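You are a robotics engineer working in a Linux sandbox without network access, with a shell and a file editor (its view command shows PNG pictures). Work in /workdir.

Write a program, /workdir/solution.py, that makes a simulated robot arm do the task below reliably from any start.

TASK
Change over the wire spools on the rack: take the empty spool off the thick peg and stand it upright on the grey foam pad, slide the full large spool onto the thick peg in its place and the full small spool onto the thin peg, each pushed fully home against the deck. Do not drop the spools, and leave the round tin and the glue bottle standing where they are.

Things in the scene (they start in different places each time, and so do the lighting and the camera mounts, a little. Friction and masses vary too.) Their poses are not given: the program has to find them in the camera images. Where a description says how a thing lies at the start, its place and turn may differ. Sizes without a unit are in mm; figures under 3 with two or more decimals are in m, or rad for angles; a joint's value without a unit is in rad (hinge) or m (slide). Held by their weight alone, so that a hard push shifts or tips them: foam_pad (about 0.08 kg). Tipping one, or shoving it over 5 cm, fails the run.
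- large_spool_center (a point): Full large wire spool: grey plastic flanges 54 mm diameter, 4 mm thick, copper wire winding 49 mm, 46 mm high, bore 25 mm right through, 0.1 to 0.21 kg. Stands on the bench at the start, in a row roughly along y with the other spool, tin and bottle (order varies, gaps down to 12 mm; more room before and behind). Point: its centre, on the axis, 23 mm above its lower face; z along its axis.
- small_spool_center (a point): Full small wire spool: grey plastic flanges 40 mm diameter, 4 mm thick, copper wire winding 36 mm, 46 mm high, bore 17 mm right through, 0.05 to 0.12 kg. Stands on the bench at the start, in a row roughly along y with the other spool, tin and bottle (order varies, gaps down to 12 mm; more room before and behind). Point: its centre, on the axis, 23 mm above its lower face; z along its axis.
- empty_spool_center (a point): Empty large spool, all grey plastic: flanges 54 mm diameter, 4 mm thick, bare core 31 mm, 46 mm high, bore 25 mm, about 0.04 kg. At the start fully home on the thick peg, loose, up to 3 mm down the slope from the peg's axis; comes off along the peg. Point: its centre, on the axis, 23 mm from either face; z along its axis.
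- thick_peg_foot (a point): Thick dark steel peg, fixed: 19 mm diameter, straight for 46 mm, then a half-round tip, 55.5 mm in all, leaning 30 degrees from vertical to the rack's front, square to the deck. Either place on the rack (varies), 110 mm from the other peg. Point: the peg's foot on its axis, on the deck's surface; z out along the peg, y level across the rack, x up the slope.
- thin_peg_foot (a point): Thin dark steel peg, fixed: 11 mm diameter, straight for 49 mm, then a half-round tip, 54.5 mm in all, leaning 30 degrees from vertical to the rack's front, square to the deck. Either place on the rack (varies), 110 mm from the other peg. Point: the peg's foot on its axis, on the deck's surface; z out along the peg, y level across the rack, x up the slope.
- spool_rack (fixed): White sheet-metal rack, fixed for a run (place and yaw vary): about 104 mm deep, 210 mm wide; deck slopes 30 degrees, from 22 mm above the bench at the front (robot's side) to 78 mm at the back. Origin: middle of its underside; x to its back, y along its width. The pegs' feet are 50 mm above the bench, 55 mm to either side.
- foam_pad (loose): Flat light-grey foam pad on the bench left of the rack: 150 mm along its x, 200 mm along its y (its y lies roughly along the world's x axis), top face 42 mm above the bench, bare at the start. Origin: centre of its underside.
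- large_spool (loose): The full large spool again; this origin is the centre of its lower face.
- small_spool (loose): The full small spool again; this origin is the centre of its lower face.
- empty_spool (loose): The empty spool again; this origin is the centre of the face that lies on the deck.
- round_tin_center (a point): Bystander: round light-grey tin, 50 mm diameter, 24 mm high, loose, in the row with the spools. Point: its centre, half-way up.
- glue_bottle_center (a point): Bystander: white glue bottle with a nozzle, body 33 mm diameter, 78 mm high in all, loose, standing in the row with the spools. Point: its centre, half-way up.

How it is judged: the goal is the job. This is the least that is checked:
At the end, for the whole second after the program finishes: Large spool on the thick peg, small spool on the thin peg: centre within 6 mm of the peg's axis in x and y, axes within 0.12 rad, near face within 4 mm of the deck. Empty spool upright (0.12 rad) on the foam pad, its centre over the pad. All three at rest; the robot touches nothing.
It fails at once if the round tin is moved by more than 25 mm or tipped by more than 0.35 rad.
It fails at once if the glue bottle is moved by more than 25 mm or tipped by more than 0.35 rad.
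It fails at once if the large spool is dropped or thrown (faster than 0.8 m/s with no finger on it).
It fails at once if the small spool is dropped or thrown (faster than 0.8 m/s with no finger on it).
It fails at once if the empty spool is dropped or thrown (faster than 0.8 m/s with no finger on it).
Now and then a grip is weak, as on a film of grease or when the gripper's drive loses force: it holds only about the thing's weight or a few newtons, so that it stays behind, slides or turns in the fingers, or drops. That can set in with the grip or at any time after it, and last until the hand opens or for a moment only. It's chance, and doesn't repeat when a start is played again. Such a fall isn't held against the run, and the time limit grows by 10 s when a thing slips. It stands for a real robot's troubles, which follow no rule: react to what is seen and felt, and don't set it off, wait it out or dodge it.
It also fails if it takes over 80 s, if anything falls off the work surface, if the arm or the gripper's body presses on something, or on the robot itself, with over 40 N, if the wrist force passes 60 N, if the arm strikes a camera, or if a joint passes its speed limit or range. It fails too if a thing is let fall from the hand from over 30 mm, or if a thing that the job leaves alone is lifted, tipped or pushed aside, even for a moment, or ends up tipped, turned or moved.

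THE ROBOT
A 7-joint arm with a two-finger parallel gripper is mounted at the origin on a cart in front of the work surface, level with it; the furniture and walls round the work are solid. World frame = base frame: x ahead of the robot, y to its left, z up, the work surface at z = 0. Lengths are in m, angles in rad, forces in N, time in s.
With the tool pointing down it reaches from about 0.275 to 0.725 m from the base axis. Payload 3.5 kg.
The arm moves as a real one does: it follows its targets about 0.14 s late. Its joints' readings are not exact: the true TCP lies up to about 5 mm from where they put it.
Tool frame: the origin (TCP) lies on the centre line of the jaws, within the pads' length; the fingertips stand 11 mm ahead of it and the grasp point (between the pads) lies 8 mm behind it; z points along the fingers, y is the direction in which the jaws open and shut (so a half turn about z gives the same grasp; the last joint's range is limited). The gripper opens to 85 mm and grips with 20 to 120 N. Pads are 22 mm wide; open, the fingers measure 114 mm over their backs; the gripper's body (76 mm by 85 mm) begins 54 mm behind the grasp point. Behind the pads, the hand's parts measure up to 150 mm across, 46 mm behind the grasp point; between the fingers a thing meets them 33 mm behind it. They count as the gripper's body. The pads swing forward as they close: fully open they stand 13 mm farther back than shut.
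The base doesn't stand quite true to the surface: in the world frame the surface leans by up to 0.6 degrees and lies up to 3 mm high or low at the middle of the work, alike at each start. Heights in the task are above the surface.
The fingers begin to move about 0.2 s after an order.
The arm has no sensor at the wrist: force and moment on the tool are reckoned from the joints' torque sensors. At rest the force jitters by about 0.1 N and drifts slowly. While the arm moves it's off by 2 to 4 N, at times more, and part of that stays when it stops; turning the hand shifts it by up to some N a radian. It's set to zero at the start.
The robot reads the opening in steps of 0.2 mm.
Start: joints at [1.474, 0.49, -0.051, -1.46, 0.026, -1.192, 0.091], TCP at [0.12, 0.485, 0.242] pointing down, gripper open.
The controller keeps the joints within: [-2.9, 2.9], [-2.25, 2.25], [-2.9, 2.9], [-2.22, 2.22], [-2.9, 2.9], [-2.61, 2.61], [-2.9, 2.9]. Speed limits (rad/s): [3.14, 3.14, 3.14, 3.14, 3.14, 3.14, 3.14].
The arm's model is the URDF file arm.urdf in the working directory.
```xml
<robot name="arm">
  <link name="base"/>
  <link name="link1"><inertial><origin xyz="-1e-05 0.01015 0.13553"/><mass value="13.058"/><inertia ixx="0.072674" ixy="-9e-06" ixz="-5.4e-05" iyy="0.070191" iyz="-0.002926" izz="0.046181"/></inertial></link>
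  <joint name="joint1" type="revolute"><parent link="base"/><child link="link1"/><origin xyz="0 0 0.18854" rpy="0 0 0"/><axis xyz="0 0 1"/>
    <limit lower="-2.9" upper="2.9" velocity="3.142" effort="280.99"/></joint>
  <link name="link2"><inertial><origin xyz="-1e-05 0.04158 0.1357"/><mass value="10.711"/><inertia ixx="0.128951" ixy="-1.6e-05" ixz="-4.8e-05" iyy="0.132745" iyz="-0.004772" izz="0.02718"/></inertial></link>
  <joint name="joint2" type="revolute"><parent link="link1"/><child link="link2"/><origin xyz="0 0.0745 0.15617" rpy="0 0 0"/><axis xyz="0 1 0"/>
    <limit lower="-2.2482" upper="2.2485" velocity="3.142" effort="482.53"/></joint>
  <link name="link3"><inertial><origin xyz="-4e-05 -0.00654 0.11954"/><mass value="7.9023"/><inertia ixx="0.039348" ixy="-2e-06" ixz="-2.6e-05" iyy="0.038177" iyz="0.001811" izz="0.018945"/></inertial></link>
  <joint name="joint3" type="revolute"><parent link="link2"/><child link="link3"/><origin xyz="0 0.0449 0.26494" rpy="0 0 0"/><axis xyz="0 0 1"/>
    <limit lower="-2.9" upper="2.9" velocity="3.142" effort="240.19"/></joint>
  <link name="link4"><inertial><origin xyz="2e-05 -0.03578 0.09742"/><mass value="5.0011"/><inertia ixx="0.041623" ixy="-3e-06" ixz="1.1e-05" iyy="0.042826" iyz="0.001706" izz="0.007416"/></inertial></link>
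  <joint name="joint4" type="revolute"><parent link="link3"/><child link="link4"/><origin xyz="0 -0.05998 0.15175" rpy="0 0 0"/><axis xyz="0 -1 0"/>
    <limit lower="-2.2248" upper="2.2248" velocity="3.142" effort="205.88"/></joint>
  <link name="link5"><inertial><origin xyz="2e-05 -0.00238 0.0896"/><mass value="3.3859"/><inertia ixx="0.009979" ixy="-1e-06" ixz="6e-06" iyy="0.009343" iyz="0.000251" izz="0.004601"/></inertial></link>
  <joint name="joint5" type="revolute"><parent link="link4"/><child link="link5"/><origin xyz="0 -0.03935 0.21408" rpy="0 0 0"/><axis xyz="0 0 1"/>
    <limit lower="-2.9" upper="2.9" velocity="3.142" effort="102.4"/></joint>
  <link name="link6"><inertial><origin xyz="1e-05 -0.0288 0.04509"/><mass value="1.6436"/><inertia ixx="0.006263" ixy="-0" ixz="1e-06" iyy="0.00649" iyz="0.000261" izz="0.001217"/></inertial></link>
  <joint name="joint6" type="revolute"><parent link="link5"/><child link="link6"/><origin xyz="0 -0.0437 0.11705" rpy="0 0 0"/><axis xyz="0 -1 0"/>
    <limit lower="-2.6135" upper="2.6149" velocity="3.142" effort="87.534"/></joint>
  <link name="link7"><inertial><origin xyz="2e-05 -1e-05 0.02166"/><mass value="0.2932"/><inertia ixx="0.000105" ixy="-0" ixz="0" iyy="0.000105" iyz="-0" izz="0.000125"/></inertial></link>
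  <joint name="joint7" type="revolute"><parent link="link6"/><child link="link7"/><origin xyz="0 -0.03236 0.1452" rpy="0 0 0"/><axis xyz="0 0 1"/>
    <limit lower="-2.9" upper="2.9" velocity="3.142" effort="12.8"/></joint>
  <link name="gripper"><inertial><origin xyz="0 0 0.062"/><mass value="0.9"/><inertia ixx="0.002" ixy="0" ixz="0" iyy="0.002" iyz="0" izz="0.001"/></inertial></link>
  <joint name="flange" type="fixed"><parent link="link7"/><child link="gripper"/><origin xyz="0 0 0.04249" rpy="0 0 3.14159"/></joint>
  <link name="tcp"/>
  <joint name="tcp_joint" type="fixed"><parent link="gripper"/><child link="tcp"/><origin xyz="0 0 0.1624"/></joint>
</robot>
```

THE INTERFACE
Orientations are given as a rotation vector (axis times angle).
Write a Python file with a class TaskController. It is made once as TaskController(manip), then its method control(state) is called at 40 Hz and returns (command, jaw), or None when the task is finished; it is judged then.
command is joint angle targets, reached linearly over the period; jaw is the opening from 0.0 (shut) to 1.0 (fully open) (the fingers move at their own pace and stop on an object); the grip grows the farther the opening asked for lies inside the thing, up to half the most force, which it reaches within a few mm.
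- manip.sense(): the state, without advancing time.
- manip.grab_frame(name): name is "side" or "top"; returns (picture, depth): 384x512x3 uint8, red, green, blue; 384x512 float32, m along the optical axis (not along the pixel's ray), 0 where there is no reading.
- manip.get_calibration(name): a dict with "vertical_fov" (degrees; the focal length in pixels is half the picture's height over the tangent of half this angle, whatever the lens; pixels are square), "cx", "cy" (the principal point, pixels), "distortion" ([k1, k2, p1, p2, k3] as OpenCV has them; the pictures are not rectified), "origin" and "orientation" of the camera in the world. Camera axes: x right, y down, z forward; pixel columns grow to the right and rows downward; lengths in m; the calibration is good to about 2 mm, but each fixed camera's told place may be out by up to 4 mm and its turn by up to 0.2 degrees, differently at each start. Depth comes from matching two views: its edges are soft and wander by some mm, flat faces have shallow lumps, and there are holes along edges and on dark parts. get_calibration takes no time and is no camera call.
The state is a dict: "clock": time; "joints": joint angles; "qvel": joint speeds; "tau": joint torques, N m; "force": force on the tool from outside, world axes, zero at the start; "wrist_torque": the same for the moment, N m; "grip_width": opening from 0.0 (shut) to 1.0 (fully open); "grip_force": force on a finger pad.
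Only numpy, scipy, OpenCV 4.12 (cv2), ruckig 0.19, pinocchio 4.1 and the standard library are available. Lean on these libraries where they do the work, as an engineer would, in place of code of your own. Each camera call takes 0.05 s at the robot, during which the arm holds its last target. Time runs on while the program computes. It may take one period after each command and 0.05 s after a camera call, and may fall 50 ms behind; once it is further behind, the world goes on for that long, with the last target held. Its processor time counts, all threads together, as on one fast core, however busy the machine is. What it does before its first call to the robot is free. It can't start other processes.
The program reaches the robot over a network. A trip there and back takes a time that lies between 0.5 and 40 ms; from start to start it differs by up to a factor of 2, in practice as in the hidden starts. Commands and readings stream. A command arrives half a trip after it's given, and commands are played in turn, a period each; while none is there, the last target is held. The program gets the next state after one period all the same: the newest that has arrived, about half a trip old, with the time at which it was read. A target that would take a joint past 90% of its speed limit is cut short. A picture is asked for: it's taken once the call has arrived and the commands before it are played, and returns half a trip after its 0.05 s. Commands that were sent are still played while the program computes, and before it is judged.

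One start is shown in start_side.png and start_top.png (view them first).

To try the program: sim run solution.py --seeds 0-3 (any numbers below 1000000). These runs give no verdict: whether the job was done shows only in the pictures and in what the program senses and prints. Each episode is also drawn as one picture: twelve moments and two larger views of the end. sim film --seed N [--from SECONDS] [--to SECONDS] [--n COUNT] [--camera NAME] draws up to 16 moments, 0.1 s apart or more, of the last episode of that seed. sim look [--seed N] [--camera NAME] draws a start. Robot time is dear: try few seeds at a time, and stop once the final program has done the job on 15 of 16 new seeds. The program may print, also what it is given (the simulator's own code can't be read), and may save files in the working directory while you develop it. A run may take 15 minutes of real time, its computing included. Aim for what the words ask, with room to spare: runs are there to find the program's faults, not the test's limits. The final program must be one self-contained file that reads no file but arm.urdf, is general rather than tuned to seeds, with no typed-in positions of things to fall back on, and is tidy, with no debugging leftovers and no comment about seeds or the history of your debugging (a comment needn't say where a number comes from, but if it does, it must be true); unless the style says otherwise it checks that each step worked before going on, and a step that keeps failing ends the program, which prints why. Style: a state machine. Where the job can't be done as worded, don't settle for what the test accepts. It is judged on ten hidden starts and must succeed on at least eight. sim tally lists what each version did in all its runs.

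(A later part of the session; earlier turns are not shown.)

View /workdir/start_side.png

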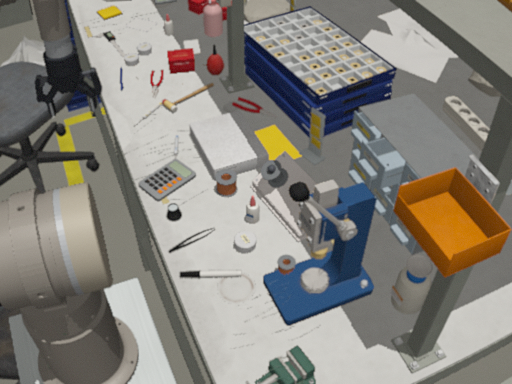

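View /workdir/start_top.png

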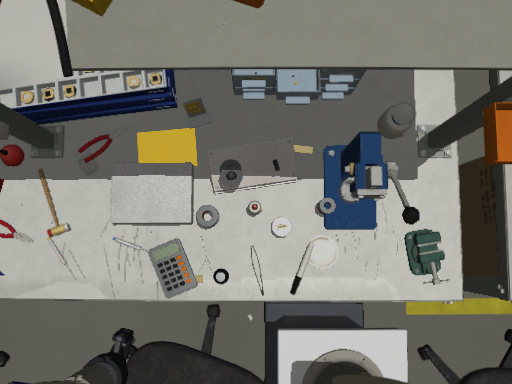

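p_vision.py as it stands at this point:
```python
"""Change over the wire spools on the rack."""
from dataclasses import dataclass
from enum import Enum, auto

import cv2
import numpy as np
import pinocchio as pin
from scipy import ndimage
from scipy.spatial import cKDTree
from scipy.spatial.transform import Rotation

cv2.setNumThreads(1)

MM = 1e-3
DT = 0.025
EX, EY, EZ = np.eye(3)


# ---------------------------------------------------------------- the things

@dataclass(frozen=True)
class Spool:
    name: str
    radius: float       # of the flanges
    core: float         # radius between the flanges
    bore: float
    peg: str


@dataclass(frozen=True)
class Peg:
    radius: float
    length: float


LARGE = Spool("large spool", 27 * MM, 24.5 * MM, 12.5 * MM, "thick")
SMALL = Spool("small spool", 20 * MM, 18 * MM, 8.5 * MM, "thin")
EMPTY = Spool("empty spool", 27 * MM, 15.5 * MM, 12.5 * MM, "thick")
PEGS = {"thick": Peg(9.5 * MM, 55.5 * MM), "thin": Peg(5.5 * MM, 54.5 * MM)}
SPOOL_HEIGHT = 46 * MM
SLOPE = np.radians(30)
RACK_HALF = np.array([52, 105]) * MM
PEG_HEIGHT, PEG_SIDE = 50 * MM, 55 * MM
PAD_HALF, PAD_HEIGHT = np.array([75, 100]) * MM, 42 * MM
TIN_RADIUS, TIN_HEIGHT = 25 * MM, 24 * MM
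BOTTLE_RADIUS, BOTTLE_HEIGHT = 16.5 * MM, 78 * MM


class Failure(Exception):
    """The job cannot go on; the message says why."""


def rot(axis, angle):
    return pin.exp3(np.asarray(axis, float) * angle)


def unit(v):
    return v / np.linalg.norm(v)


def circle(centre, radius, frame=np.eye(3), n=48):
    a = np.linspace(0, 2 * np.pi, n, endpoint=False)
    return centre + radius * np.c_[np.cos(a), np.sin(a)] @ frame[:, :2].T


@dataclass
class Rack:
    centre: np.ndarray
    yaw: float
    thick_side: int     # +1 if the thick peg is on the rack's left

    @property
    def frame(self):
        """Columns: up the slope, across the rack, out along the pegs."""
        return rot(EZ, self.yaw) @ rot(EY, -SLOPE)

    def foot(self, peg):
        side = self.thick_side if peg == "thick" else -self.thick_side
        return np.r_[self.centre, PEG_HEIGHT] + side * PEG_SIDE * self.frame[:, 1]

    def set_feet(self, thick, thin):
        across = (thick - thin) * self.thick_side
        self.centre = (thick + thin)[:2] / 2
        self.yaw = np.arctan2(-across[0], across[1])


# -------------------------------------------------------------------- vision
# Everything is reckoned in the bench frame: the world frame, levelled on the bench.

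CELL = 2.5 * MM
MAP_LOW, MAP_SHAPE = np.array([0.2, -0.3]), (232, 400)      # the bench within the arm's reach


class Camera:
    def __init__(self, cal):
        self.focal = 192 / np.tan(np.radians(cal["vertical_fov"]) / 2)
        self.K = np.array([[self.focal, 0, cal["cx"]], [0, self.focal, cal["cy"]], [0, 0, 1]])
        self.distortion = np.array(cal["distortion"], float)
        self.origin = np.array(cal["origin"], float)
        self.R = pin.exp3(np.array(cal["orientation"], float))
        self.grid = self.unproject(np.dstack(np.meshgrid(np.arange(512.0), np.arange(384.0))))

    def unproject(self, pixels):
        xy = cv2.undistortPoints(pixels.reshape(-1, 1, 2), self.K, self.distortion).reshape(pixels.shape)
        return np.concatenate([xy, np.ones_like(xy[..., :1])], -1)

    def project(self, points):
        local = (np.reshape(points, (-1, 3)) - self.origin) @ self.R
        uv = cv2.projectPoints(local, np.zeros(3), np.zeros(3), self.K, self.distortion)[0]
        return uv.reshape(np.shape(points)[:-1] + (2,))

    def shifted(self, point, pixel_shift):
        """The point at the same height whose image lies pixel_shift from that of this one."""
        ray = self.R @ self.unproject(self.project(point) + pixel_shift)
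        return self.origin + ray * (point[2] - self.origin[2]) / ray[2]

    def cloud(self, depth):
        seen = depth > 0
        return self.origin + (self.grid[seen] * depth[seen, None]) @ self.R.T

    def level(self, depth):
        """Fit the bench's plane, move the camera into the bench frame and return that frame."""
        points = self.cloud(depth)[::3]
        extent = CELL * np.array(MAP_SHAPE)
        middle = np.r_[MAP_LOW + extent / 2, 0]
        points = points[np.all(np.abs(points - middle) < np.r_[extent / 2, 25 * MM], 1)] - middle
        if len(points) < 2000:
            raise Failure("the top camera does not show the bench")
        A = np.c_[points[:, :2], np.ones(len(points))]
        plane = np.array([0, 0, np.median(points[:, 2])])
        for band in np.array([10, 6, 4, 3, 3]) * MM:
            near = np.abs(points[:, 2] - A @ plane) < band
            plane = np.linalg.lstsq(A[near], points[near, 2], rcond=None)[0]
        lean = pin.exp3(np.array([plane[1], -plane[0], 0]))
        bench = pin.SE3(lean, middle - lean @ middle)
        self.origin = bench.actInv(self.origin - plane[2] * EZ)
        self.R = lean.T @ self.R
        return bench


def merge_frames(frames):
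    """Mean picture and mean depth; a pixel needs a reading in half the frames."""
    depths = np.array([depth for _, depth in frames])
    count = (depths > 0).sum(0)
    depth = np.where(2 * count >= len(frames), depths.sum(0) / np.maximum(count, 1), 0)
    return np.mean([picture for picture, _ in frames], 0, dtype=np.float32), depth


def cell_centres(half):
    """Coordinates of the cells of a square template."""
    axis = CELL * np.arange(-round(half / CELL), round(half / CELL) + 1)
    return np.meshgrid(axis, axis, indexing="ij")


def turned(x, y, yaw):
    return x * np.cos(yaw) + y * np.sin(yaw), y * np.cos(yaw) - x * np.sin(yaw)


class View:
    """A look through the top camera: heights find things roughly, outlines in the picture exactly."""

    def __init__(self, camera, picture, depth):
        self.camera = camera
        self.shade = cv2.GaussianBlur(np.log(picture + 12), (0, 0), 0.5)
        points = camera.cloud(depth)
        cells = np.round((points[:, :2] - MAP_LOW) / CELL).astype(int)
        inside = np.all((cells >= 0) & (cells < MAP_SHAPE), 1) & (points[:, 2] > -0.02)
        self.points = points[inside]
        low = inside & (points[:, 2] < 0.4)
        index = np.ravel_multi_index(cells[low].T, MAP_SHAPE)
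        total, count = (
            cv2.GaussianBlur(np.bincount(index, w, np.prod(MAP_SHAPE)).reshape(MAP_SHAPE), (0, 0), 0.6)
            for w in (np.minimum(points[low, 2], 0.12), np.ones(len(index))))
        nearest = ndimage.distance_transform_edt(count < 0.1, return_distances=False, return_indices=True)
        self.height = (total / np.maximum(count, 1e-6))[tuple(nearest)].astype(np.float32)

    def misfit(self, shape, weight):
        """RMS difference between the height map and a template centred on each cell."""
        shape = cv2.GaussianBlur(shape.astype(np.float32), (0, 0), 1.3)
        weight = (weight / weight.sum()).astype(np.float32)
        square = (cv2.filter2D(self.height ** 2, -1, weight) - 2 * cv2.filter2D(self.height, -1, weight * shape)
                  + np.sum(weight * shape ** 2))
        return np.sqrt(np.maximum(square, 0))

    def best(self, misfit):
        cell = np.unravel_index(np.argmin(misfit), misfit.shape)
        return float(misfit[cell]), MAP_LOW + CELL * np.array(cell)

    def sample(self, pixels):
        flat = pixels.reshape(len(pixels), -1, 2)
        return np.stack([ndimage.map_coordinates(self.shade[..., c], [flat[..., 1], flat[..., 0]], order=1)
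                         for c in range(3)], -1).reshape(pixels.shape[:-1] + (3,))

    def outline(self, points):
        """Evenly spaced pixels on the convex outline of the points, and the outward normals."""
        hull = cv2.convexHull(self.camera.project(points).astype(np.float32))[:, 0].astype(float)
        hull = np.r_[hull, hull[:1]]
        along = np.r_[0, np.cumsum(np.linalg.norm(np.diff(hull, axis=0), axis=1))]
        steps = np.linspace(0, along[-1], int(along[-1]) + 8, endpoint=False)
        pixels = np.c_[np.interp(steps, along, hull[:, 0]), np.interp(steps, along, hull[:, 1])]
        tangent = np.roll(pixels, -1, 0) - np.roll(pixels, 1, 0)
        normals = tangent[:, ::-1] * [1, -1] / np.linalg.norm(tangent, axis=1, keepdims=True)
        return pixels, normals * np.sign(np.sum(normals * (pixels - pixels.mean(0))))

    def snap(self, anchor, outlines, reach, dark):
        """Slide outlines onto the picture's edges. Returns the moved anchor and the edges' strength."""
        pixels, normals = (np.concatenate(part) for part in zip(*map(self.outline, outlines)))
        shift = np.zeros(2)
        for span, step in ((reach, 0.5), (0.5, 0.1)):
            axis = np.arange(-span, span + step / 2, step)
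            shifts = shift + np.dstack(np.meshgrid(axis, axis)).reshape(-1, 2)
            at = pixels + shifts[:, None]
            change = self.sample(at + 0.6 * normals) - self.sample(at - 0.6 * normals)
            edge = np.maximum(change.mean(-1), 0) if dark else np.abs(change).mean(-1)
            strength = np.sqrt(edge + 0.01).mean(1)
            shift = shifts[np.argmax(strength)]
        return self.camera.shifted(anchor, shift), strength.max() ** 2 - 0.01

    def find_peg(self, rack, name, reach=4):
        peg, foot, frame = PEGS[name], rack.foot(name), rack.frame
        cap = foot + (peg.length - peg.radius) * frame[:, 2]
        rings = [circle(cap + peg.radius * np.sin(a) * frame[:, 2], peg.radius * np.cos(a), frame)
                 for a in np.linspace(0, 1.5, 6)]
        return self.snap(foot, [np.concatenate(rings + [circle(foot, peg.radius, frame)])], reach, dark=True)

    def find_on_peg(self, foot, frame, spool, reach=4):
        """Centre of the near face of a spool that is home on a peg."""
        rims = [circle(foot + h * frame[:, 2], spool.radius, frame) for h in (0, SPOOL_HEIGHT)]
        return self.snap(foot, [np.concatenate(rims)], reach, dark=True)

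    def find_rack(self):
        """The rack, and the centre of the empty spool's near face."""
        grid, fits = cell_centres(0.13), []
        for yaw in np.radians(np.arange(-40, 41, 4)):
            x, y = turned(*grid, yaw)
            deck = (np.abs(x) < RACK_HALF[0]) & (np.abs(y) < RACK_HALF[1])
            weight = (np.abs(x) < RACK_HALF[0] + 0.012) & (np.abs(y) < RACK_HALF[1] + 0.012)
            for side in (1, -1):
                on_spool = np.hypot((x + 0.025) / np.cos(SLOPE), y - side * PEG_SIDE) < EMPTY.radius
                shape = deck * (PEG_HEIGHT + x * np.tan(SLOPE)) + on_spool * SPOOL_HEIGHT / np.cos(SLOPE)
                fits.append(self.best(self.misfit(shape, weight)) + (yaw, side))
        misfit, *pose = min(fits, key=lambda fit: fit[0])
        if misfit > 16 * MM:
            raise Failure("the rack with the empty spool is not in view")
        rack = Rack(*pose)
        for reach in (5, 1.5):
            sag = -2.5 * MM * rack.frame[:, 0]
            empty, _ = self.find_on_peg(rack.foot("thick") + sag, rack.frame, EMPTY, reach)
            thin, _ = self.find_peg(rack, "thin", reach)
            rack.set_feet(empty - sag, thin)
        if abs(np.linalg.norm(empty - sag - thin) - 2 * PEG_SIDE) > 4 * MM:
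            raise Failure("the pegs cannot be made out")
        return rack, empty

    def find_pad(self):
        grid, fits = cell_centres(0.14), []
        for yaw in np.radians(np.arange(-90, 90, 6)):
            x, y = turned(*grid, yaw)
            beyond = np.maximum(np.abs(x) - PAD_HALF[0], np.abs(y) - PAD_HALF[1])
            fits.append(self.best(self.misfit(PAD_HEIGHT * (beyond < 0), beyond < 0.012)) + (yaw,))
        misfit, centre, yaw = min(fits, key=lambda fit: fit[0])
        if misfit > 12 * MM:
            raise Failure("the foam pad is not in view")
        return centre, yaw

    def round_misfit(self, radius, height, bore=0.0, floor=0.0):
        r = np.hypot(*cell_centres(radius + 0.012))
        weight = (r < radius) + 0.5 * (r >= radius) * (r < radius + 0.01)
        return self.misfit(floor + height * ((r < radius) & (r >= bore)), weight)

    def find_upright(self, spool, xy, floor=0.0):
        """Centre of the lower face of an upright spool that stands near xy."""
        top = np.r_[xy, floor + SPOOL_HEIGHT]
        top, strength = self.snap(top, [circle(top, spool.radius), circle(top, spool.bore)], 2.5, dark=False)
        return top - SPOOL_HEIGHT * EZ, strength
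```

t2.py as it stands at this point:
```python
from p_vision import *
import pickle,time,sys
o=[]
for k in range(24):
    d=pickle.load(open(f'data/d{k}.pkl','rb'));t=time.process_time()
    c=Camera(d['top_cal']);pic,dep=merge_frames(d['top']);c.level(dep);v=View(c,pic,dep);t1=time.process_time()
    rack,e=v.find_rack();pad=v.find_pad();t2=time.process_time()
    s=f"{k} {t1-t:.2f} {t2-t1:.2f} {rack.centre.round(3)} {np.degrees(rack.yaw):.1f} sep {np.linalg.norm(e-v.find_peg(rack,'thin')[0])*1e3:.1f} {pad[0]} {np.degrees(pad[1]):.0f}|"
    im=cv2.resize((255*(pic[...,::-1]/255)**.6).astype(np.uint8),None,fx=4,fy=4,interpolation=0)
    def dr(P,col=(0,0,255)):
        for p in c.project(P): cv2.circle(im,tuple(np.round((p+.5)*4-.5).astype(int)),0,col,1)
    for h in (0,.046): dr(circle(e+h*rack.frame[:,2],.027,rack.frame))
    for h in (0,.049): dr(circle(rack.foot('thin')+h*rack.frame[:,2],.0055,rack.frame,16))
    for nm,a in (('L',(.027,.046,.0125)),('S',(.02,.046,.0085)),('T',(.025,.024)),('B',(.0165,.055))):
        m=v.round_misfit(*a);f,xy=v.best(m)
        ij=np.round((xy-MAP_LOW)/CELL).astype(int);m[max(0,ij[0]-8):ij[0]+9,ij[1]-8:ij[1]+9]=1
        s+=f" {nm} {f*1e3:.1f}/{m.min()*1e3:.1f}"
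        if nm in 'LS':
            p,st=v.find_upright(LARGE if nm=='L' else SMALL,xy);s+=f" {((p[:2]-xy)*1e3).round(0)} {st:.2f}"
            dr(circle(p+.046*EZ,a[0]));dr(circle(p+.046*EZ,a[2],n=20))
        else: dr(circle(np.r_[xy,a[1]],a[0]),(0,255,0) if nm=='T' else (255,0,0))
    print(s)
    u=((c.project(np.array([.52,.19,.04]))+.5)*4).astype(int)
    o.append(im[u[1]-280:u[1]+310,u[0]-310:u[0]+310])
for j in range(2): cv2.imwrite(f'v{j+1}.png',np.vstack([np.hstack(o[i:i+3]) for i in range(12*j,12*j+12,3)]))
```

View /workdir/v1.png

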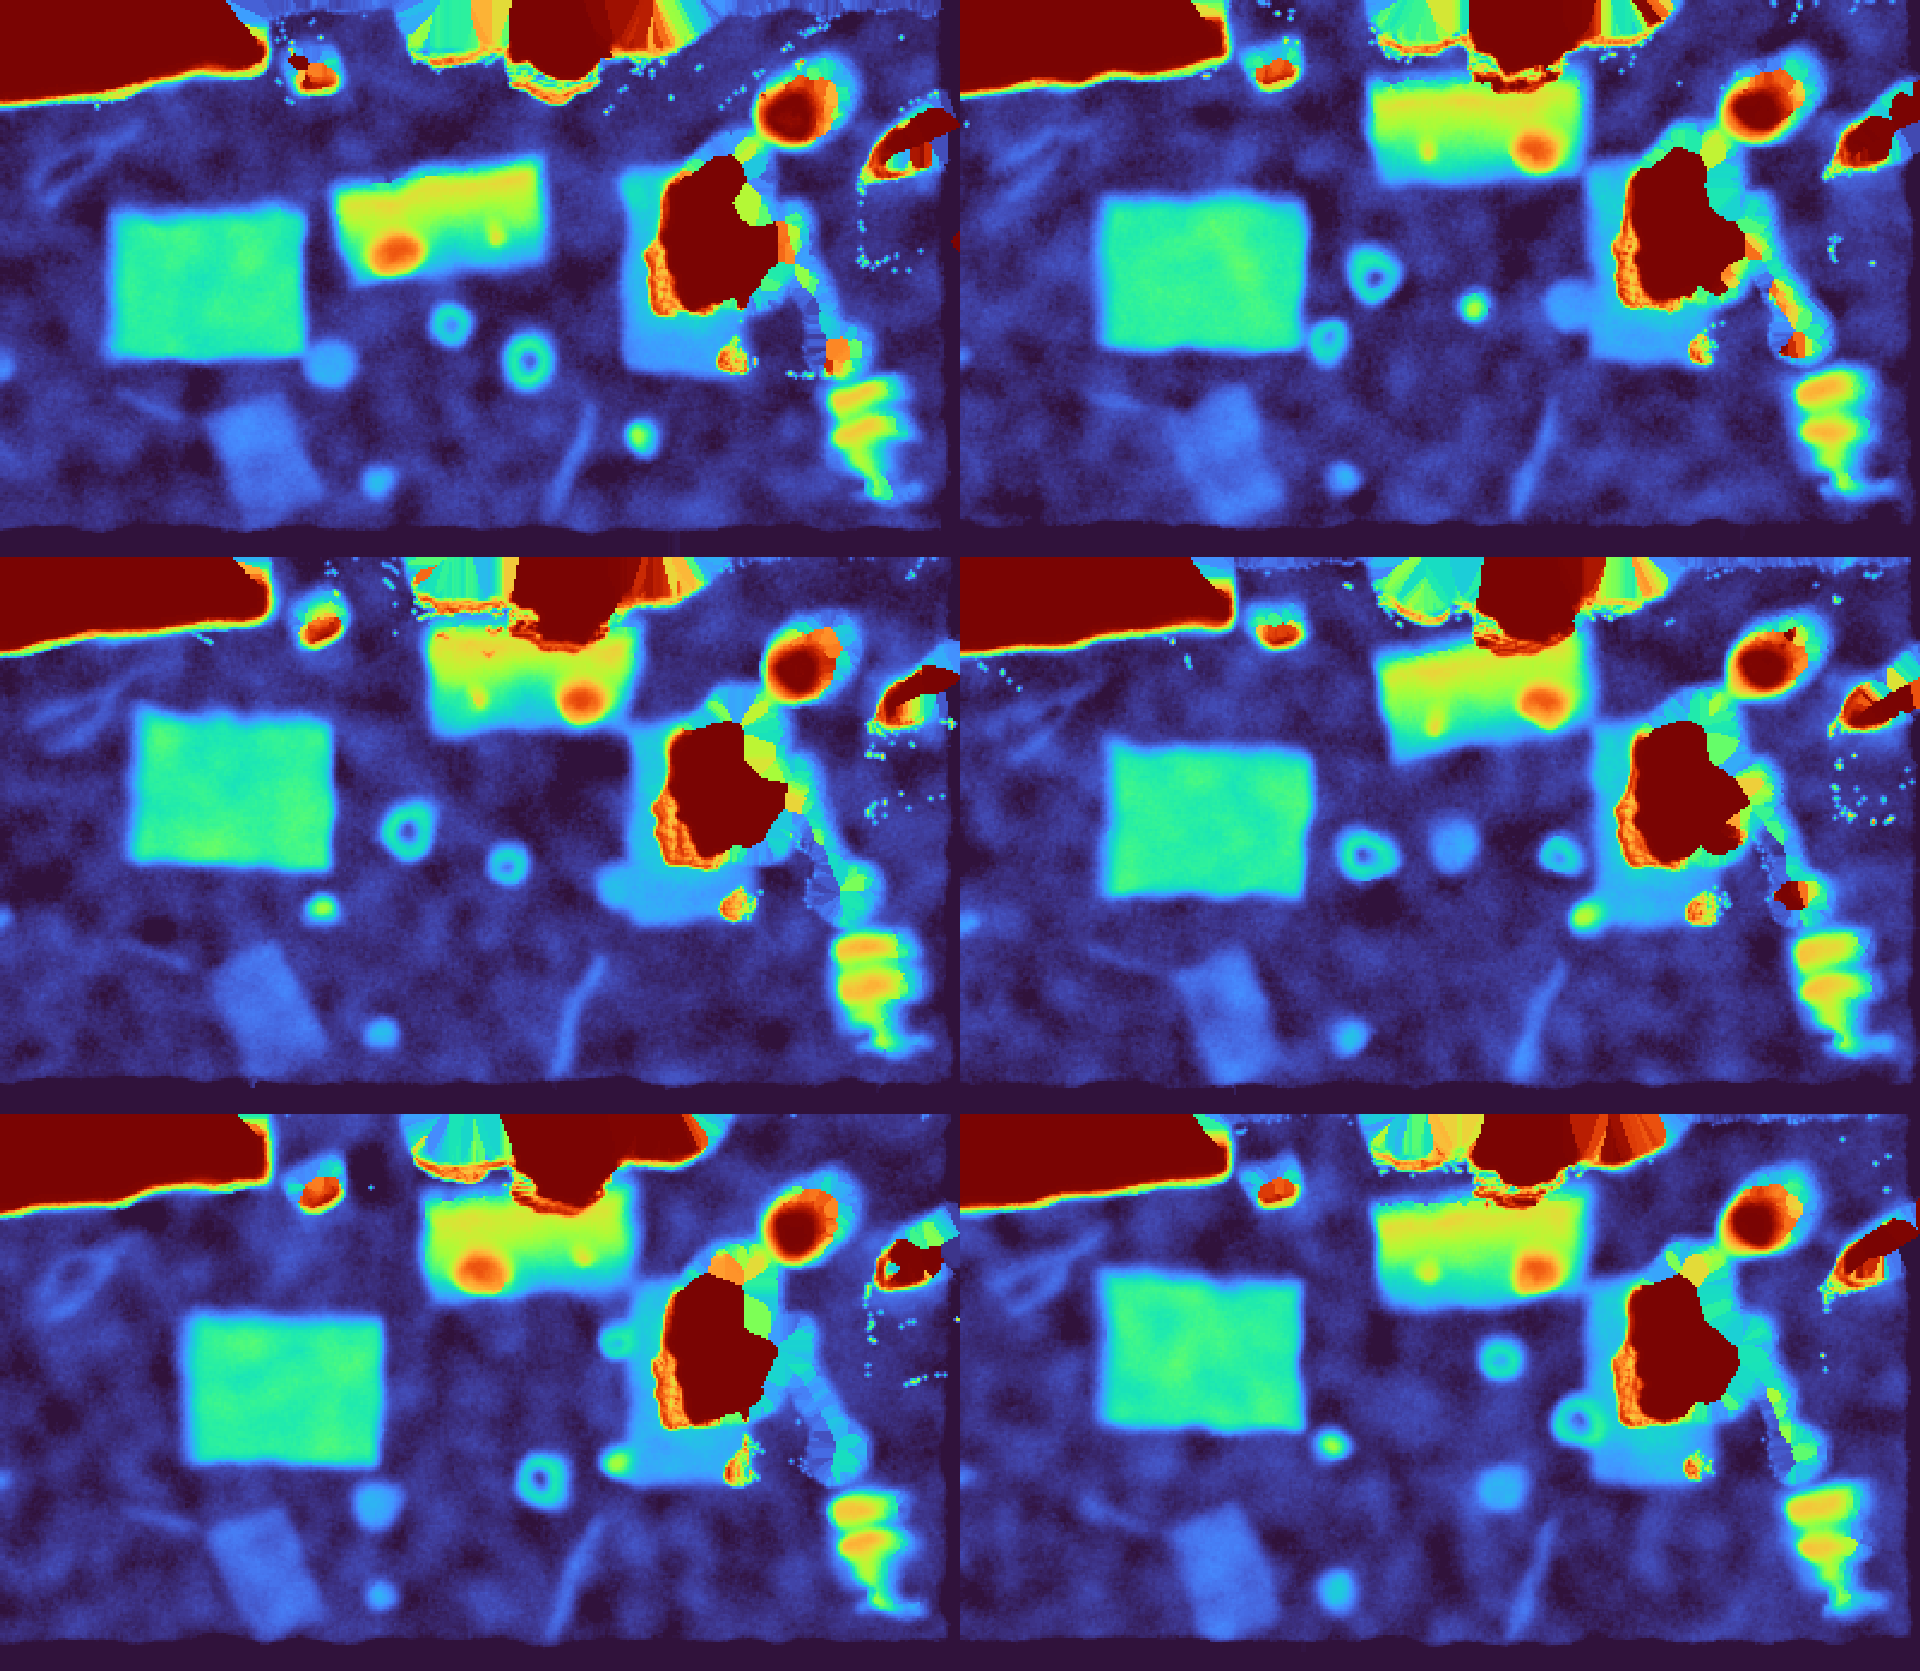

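```bash
cd /workdir; python3 - <<'E'
s=open('p_vision.py').read()
s=s.replace('''    def misfit(self, shape, weight):
        """RMS difference between the height map and a template centred on each cell."""
        shape = cv2.GaussianBlur(shape.astype(np.float32), (0, 0), 1.3)
        weight = (weight / weight.sum()).astype(np.float32)
        square = (cv2.filter2D(self.height ** 2, -1, weight) - 2 * cv2.filter2D(self.height, -1, weight * shape)
                  + np.sum(weight * shape ** 2))
        return np.sqrt(np.maximum(square, 0))

    def best(self, misfit):
        cell = np.unravel_index(np.argmin(misfit), misfit.shape)
        return float(misfit[cell]), MAP_LOW + CELL * np.array(cell)
''','''    def misfit(self, shape, weight, stride=1):
        """RMS difference between the height map and a template centred on each cell."""
        shape = cv2.GaussianBlur(shape.astype(np.float32), (0, 0), 1.7)
        height, shape, weight = (np.float32(a[::stride, ::stride]) for a in (self.height, shape, weight))
        weight = weight / weight.sum()
        square = cv2.filter2D(height ** 2, -1, weight) - 2 * cv2.filter2D(height, -1, weight * shape)
        return np.sqrt(np.maximum(square + np.sum(weight * shape ** 2), 0))

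    def match(self, shape, weight):
        """Misfit and place of the best match of a large template."""
        misfit = self.misfit(shape, weight, stride=2)
        cell = np.unravel_index(np.argmin(misfit), misfit.shape)
        return float(misfit[cell]), MAP_LOW + 2 * CELL * np.array(cell)
''')
s=s.replace("weight = (np.abs(x) < RACK_HALF[0] + 0.012) &","weight = (x > -RACK_HALF[0] - 0.012) & (x < 0.02) &")
s=s.replace("self.best(self.misfit(shape, weight))","self.match(shape, weight)").replace("self.best(self.misfit(PAD_HEIGHT * (beyond < 0), beyond < 0.012))","self.match(PAD_HEIGHT * (beyond < 0), beyond < 0.012)")
s=s.replace("        if misfit > 16","        print(misfit,end=' ')\n        if misfit > 16").replace("        if misfit > 12","        print(misfit,end=' ')\n        if misfit > 12")
open('p_vision.py','w').write(s)
s=open('t2.py').read()
s=s.replace("f,xy=v.best(m)","f=m.min();xy=MAP_LOW+CELL*np.array(np.unravel_index(m.argmin(),m.shape))").replace(".0165,.055",".0165,.065")
open('t2.py','w').write(s)
E
python3 t2.py | sed -E 's/(0\.[0-9]{4})[0-9]+/\1/g'
```

View /workdir/v1.png

View /workdir/v2.png

```text
0.0064 0.0051 0 0.25 1.15 [0.541 0.238] 9.4 sep 109.4 [0.48  0.485] 0| L 5.5/15.2 [-1.  1.] 0.23 S 4.7/9.4 [-2. -1.] 0.21 T 3.9/4.9 B 12.7/18.7
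0.0076 0.0074 1 0.18 1.20 [0.637 0.16 ] 1.1 sep 110.5 [0.495 0.445] 0| L 8.0/15.5 [-2.  3.] 0.22 S 6.7/11.3 [-2.  1.] 0.21 T 5.9/6.8 B 13.1/17.6
0.0070 0.0064 2 0.25 1.13 [0.647 0.149] -0.2 sep 110.4 [0.535 0.455] -6| L 6.3/14.0 [-3. -1.] 0.23 S 4.9/10.8 [-6.  6.] 0.21 T 4.4/8.0 B 13.9/15.6
0.0073 0.0068 3 0.21 1.16 [0.629 0.152] 9.7 sep 109.5 [0.505 0.44 ] 0| L 7.1/15.1 [-1. -3.] 0.22 S 7.2/10.4 [0. 7.] 0.27 T 3.6/6.0 B 10.6/19.0
0.0074 0.0065 4 0.19 1.16 [0.616 0.152] 6.9 sep 110.0 [0.5  0.46] 0| L 5.9/15.5 [-0. -2.] 0.15 S 5.9/9.5 [-4.  1.] 0.18 T 3.4/5.0 B 7.6/16.9
0.0082 0.0045 5 0.19 1.10 [0.637 0.15 ] 5.3 sep 110.0 [0.49 0.4 ] 0| L 6.6/15.6 [-1. -1.] 0.24 S 9.2/11.2 [1. 5.] 0.05 T 2.5/8.5 B 12.1/18.0
0.0086 0.0060 6 0.21 1.24 [0.595 0.138] 0.9 sep 109.5 [0.515 0.415] 0| L 7.0/14.3 [-1.  4.] 0.28 S 5.5/9.5 [ 1. -1.] 0.25 T 2.6/5.3 B 12.2/19.1
0.0072 0.0054 7 0.21 1.20 [0.636 0.166] 3.0 sep 109.6 [0.5 0.4] 0| L 13.0/15.6 [0. 2.] 0.37 S 6.0/10.0 [1. 0.] 0.32 T 3.2/5.2 B 11.4/17.7
0.0066 0.0066 8 0.16 1.09 [0.629 0.158] 1.6 sep 109.7 [0.53  0.445] -6| L 10.1/14.5 [-3.  0.] 0.25 S 6.0/9.1 [-3.  2.] 0.21 T 3.1/4.8 B 14.6/17.0
0.0085 0.0057 9 0.17 1.08 [0.579 0.153] 13.6 sep 110.1 [0.545 0.415] 0| L 5.4/14.6 [-1.  0.] 0.22 S 5.9/9.5 [-1.  1.] 0.15 T 3.0/5.0 B 11.3/16.2
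0.0060 0.0054 10 0.17 1.12 [0.566 0.232] 13.9 sep 108.9 [0.49 0.47] 0| L 6.0/13.8 [ 2. -3.] 0.18 S 6.4/10.5 [-2.  6.] 0.27 T 5.4/6.4 B 11.6/17.5
0.0066 0.0059 11 0.16 1.10 [0.594 0.164] 0.8 sep 109.4 [0.48 0.45] 6| L 10.2/15.0 [-0.  4.] 0.20 S 5.1/9.0 [-5. -2.] 0.29 T 2.3/4.9 B 13.0/15.4
0.0067 0.0055 12 0.18 1.10 [0.602 0.162] 2.7 sep 110.4 [0.5   0.475] 0| L 12.5/14.8 [ 2. -1.] 0.37 S 5.6/9.8 [-2.  2.] 0.30 T 2.9/4.7 B 11.8/18.1
0.0066 0.0054 13 0.15 1.11 [0.581 0.23 ] 4.3 sep 109.5 [0.485 0.5  ] 0| L 5.0/13.8 [-0. -0.] 0.18 S 9.8/10.4 [-0. -1.] 0.21 T 3.7/8.8 B 13.7/15.9
0.0066 0.0056 14 0.19 1.16 [0.611 0.207] 15.0 sep 110.5 [0.5   0.475] 0| L 6.1/15.4 [-5.  0.] 0.21 S 6.2/9.0 [-2. -4.] 0.20 T 2.5/5.2 B 11.6/13.6
0.0084 0.0054 15 0.18 1.10 [0.563 0.151] 1.2 sep 110.0 [0.515 0.455] 0| L 6.0/14.3 [-0. -0.] 0.15 S 5.4/8.9 [-6. -4.] 0.17 T 2.0/5.4 B 10.5/17.1
0.0066 0.0053 16 0.20 1.14 [0.606 0.183] 5.5 sep 109.4 [0.5  0.46] 0| L 6.2/14.2 [1. 0.] 0.22 S 7.1/9.5 [2. 2.] 0.25 T 3.4/6.4 B 11.2/16.7
0.0057 0.0058 17 0.20 1.15 [0.621 0.182] 1.8 sep 108.4 [0.54  0.425] 0| L 13.2/15.7 [-5. -6.] 0.08 S 6.3/9.5 [-3.  1.] 0.21 T 3.3/5.5 B 12.2/17.6
0.0070 0.0069 18 0.18 1.11 [0.606 0.15 ] 6.8 sep 110.0 [0.5   0.385] -6| L 6.1/15.7 [-0. -2.] 0.20 S 5.7/10.7 [-6.  1.] 0.19 T 5.5/6.0 B 11.7/19.1
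0.0066 0.0057 19 0.24 1.11 [0.639 0.179] 2.0 sep 110.5 [0.495 0.465] 0| L 6.5/14.7 [-4.  1.] 0.27 S 6.5/9.1 [-3. -3.] 0.21 T 2.5/5.1 B 12.0/17.7
0.0089 0.0058 20 0.18 1.08 [0.622 0.144] 2.0 sep 110.3 [0.505 0.425] 0| L 11.0/15.5 [-0.  0.] 0.29 S 6.1/10.4 [ 0. -2.] 0.15 T 3.6/5.8 B 10.3/14.4
0.0073 0.0060 21 0.23 1.38 [0.622 0.141] 9.2 sep 110.0 [0.485 0.47 ] 0| L 5.7/14.3 [-3. -2.] 0.19 S 7.3/8.8 [ 1. -1.] 0.17 T 3.2/6.6 B 12.3/17.7
0.0054 0.0065 22 0.21 1.15 [0.584 0.222] 10.7 sep 110.0 [0.495 0.47 ] -6| L 5.5/15.3 [ 0. -0.] 0.20 S 7.5/10.9 [0. 2.] 0.23 T 7.4/7.8 B 14.9/18.7
0.0061 0.0049 23 0.22 1.18 [0.631 0.177] 1.8 sep 109.0 [0.53 0.42] 0| L 5.9/15.0 [-3.  2.] 0.15 S 7.1/9.6 [4. 0.] 0.16 T 3.4/5.7 B 12.6/19.3
```

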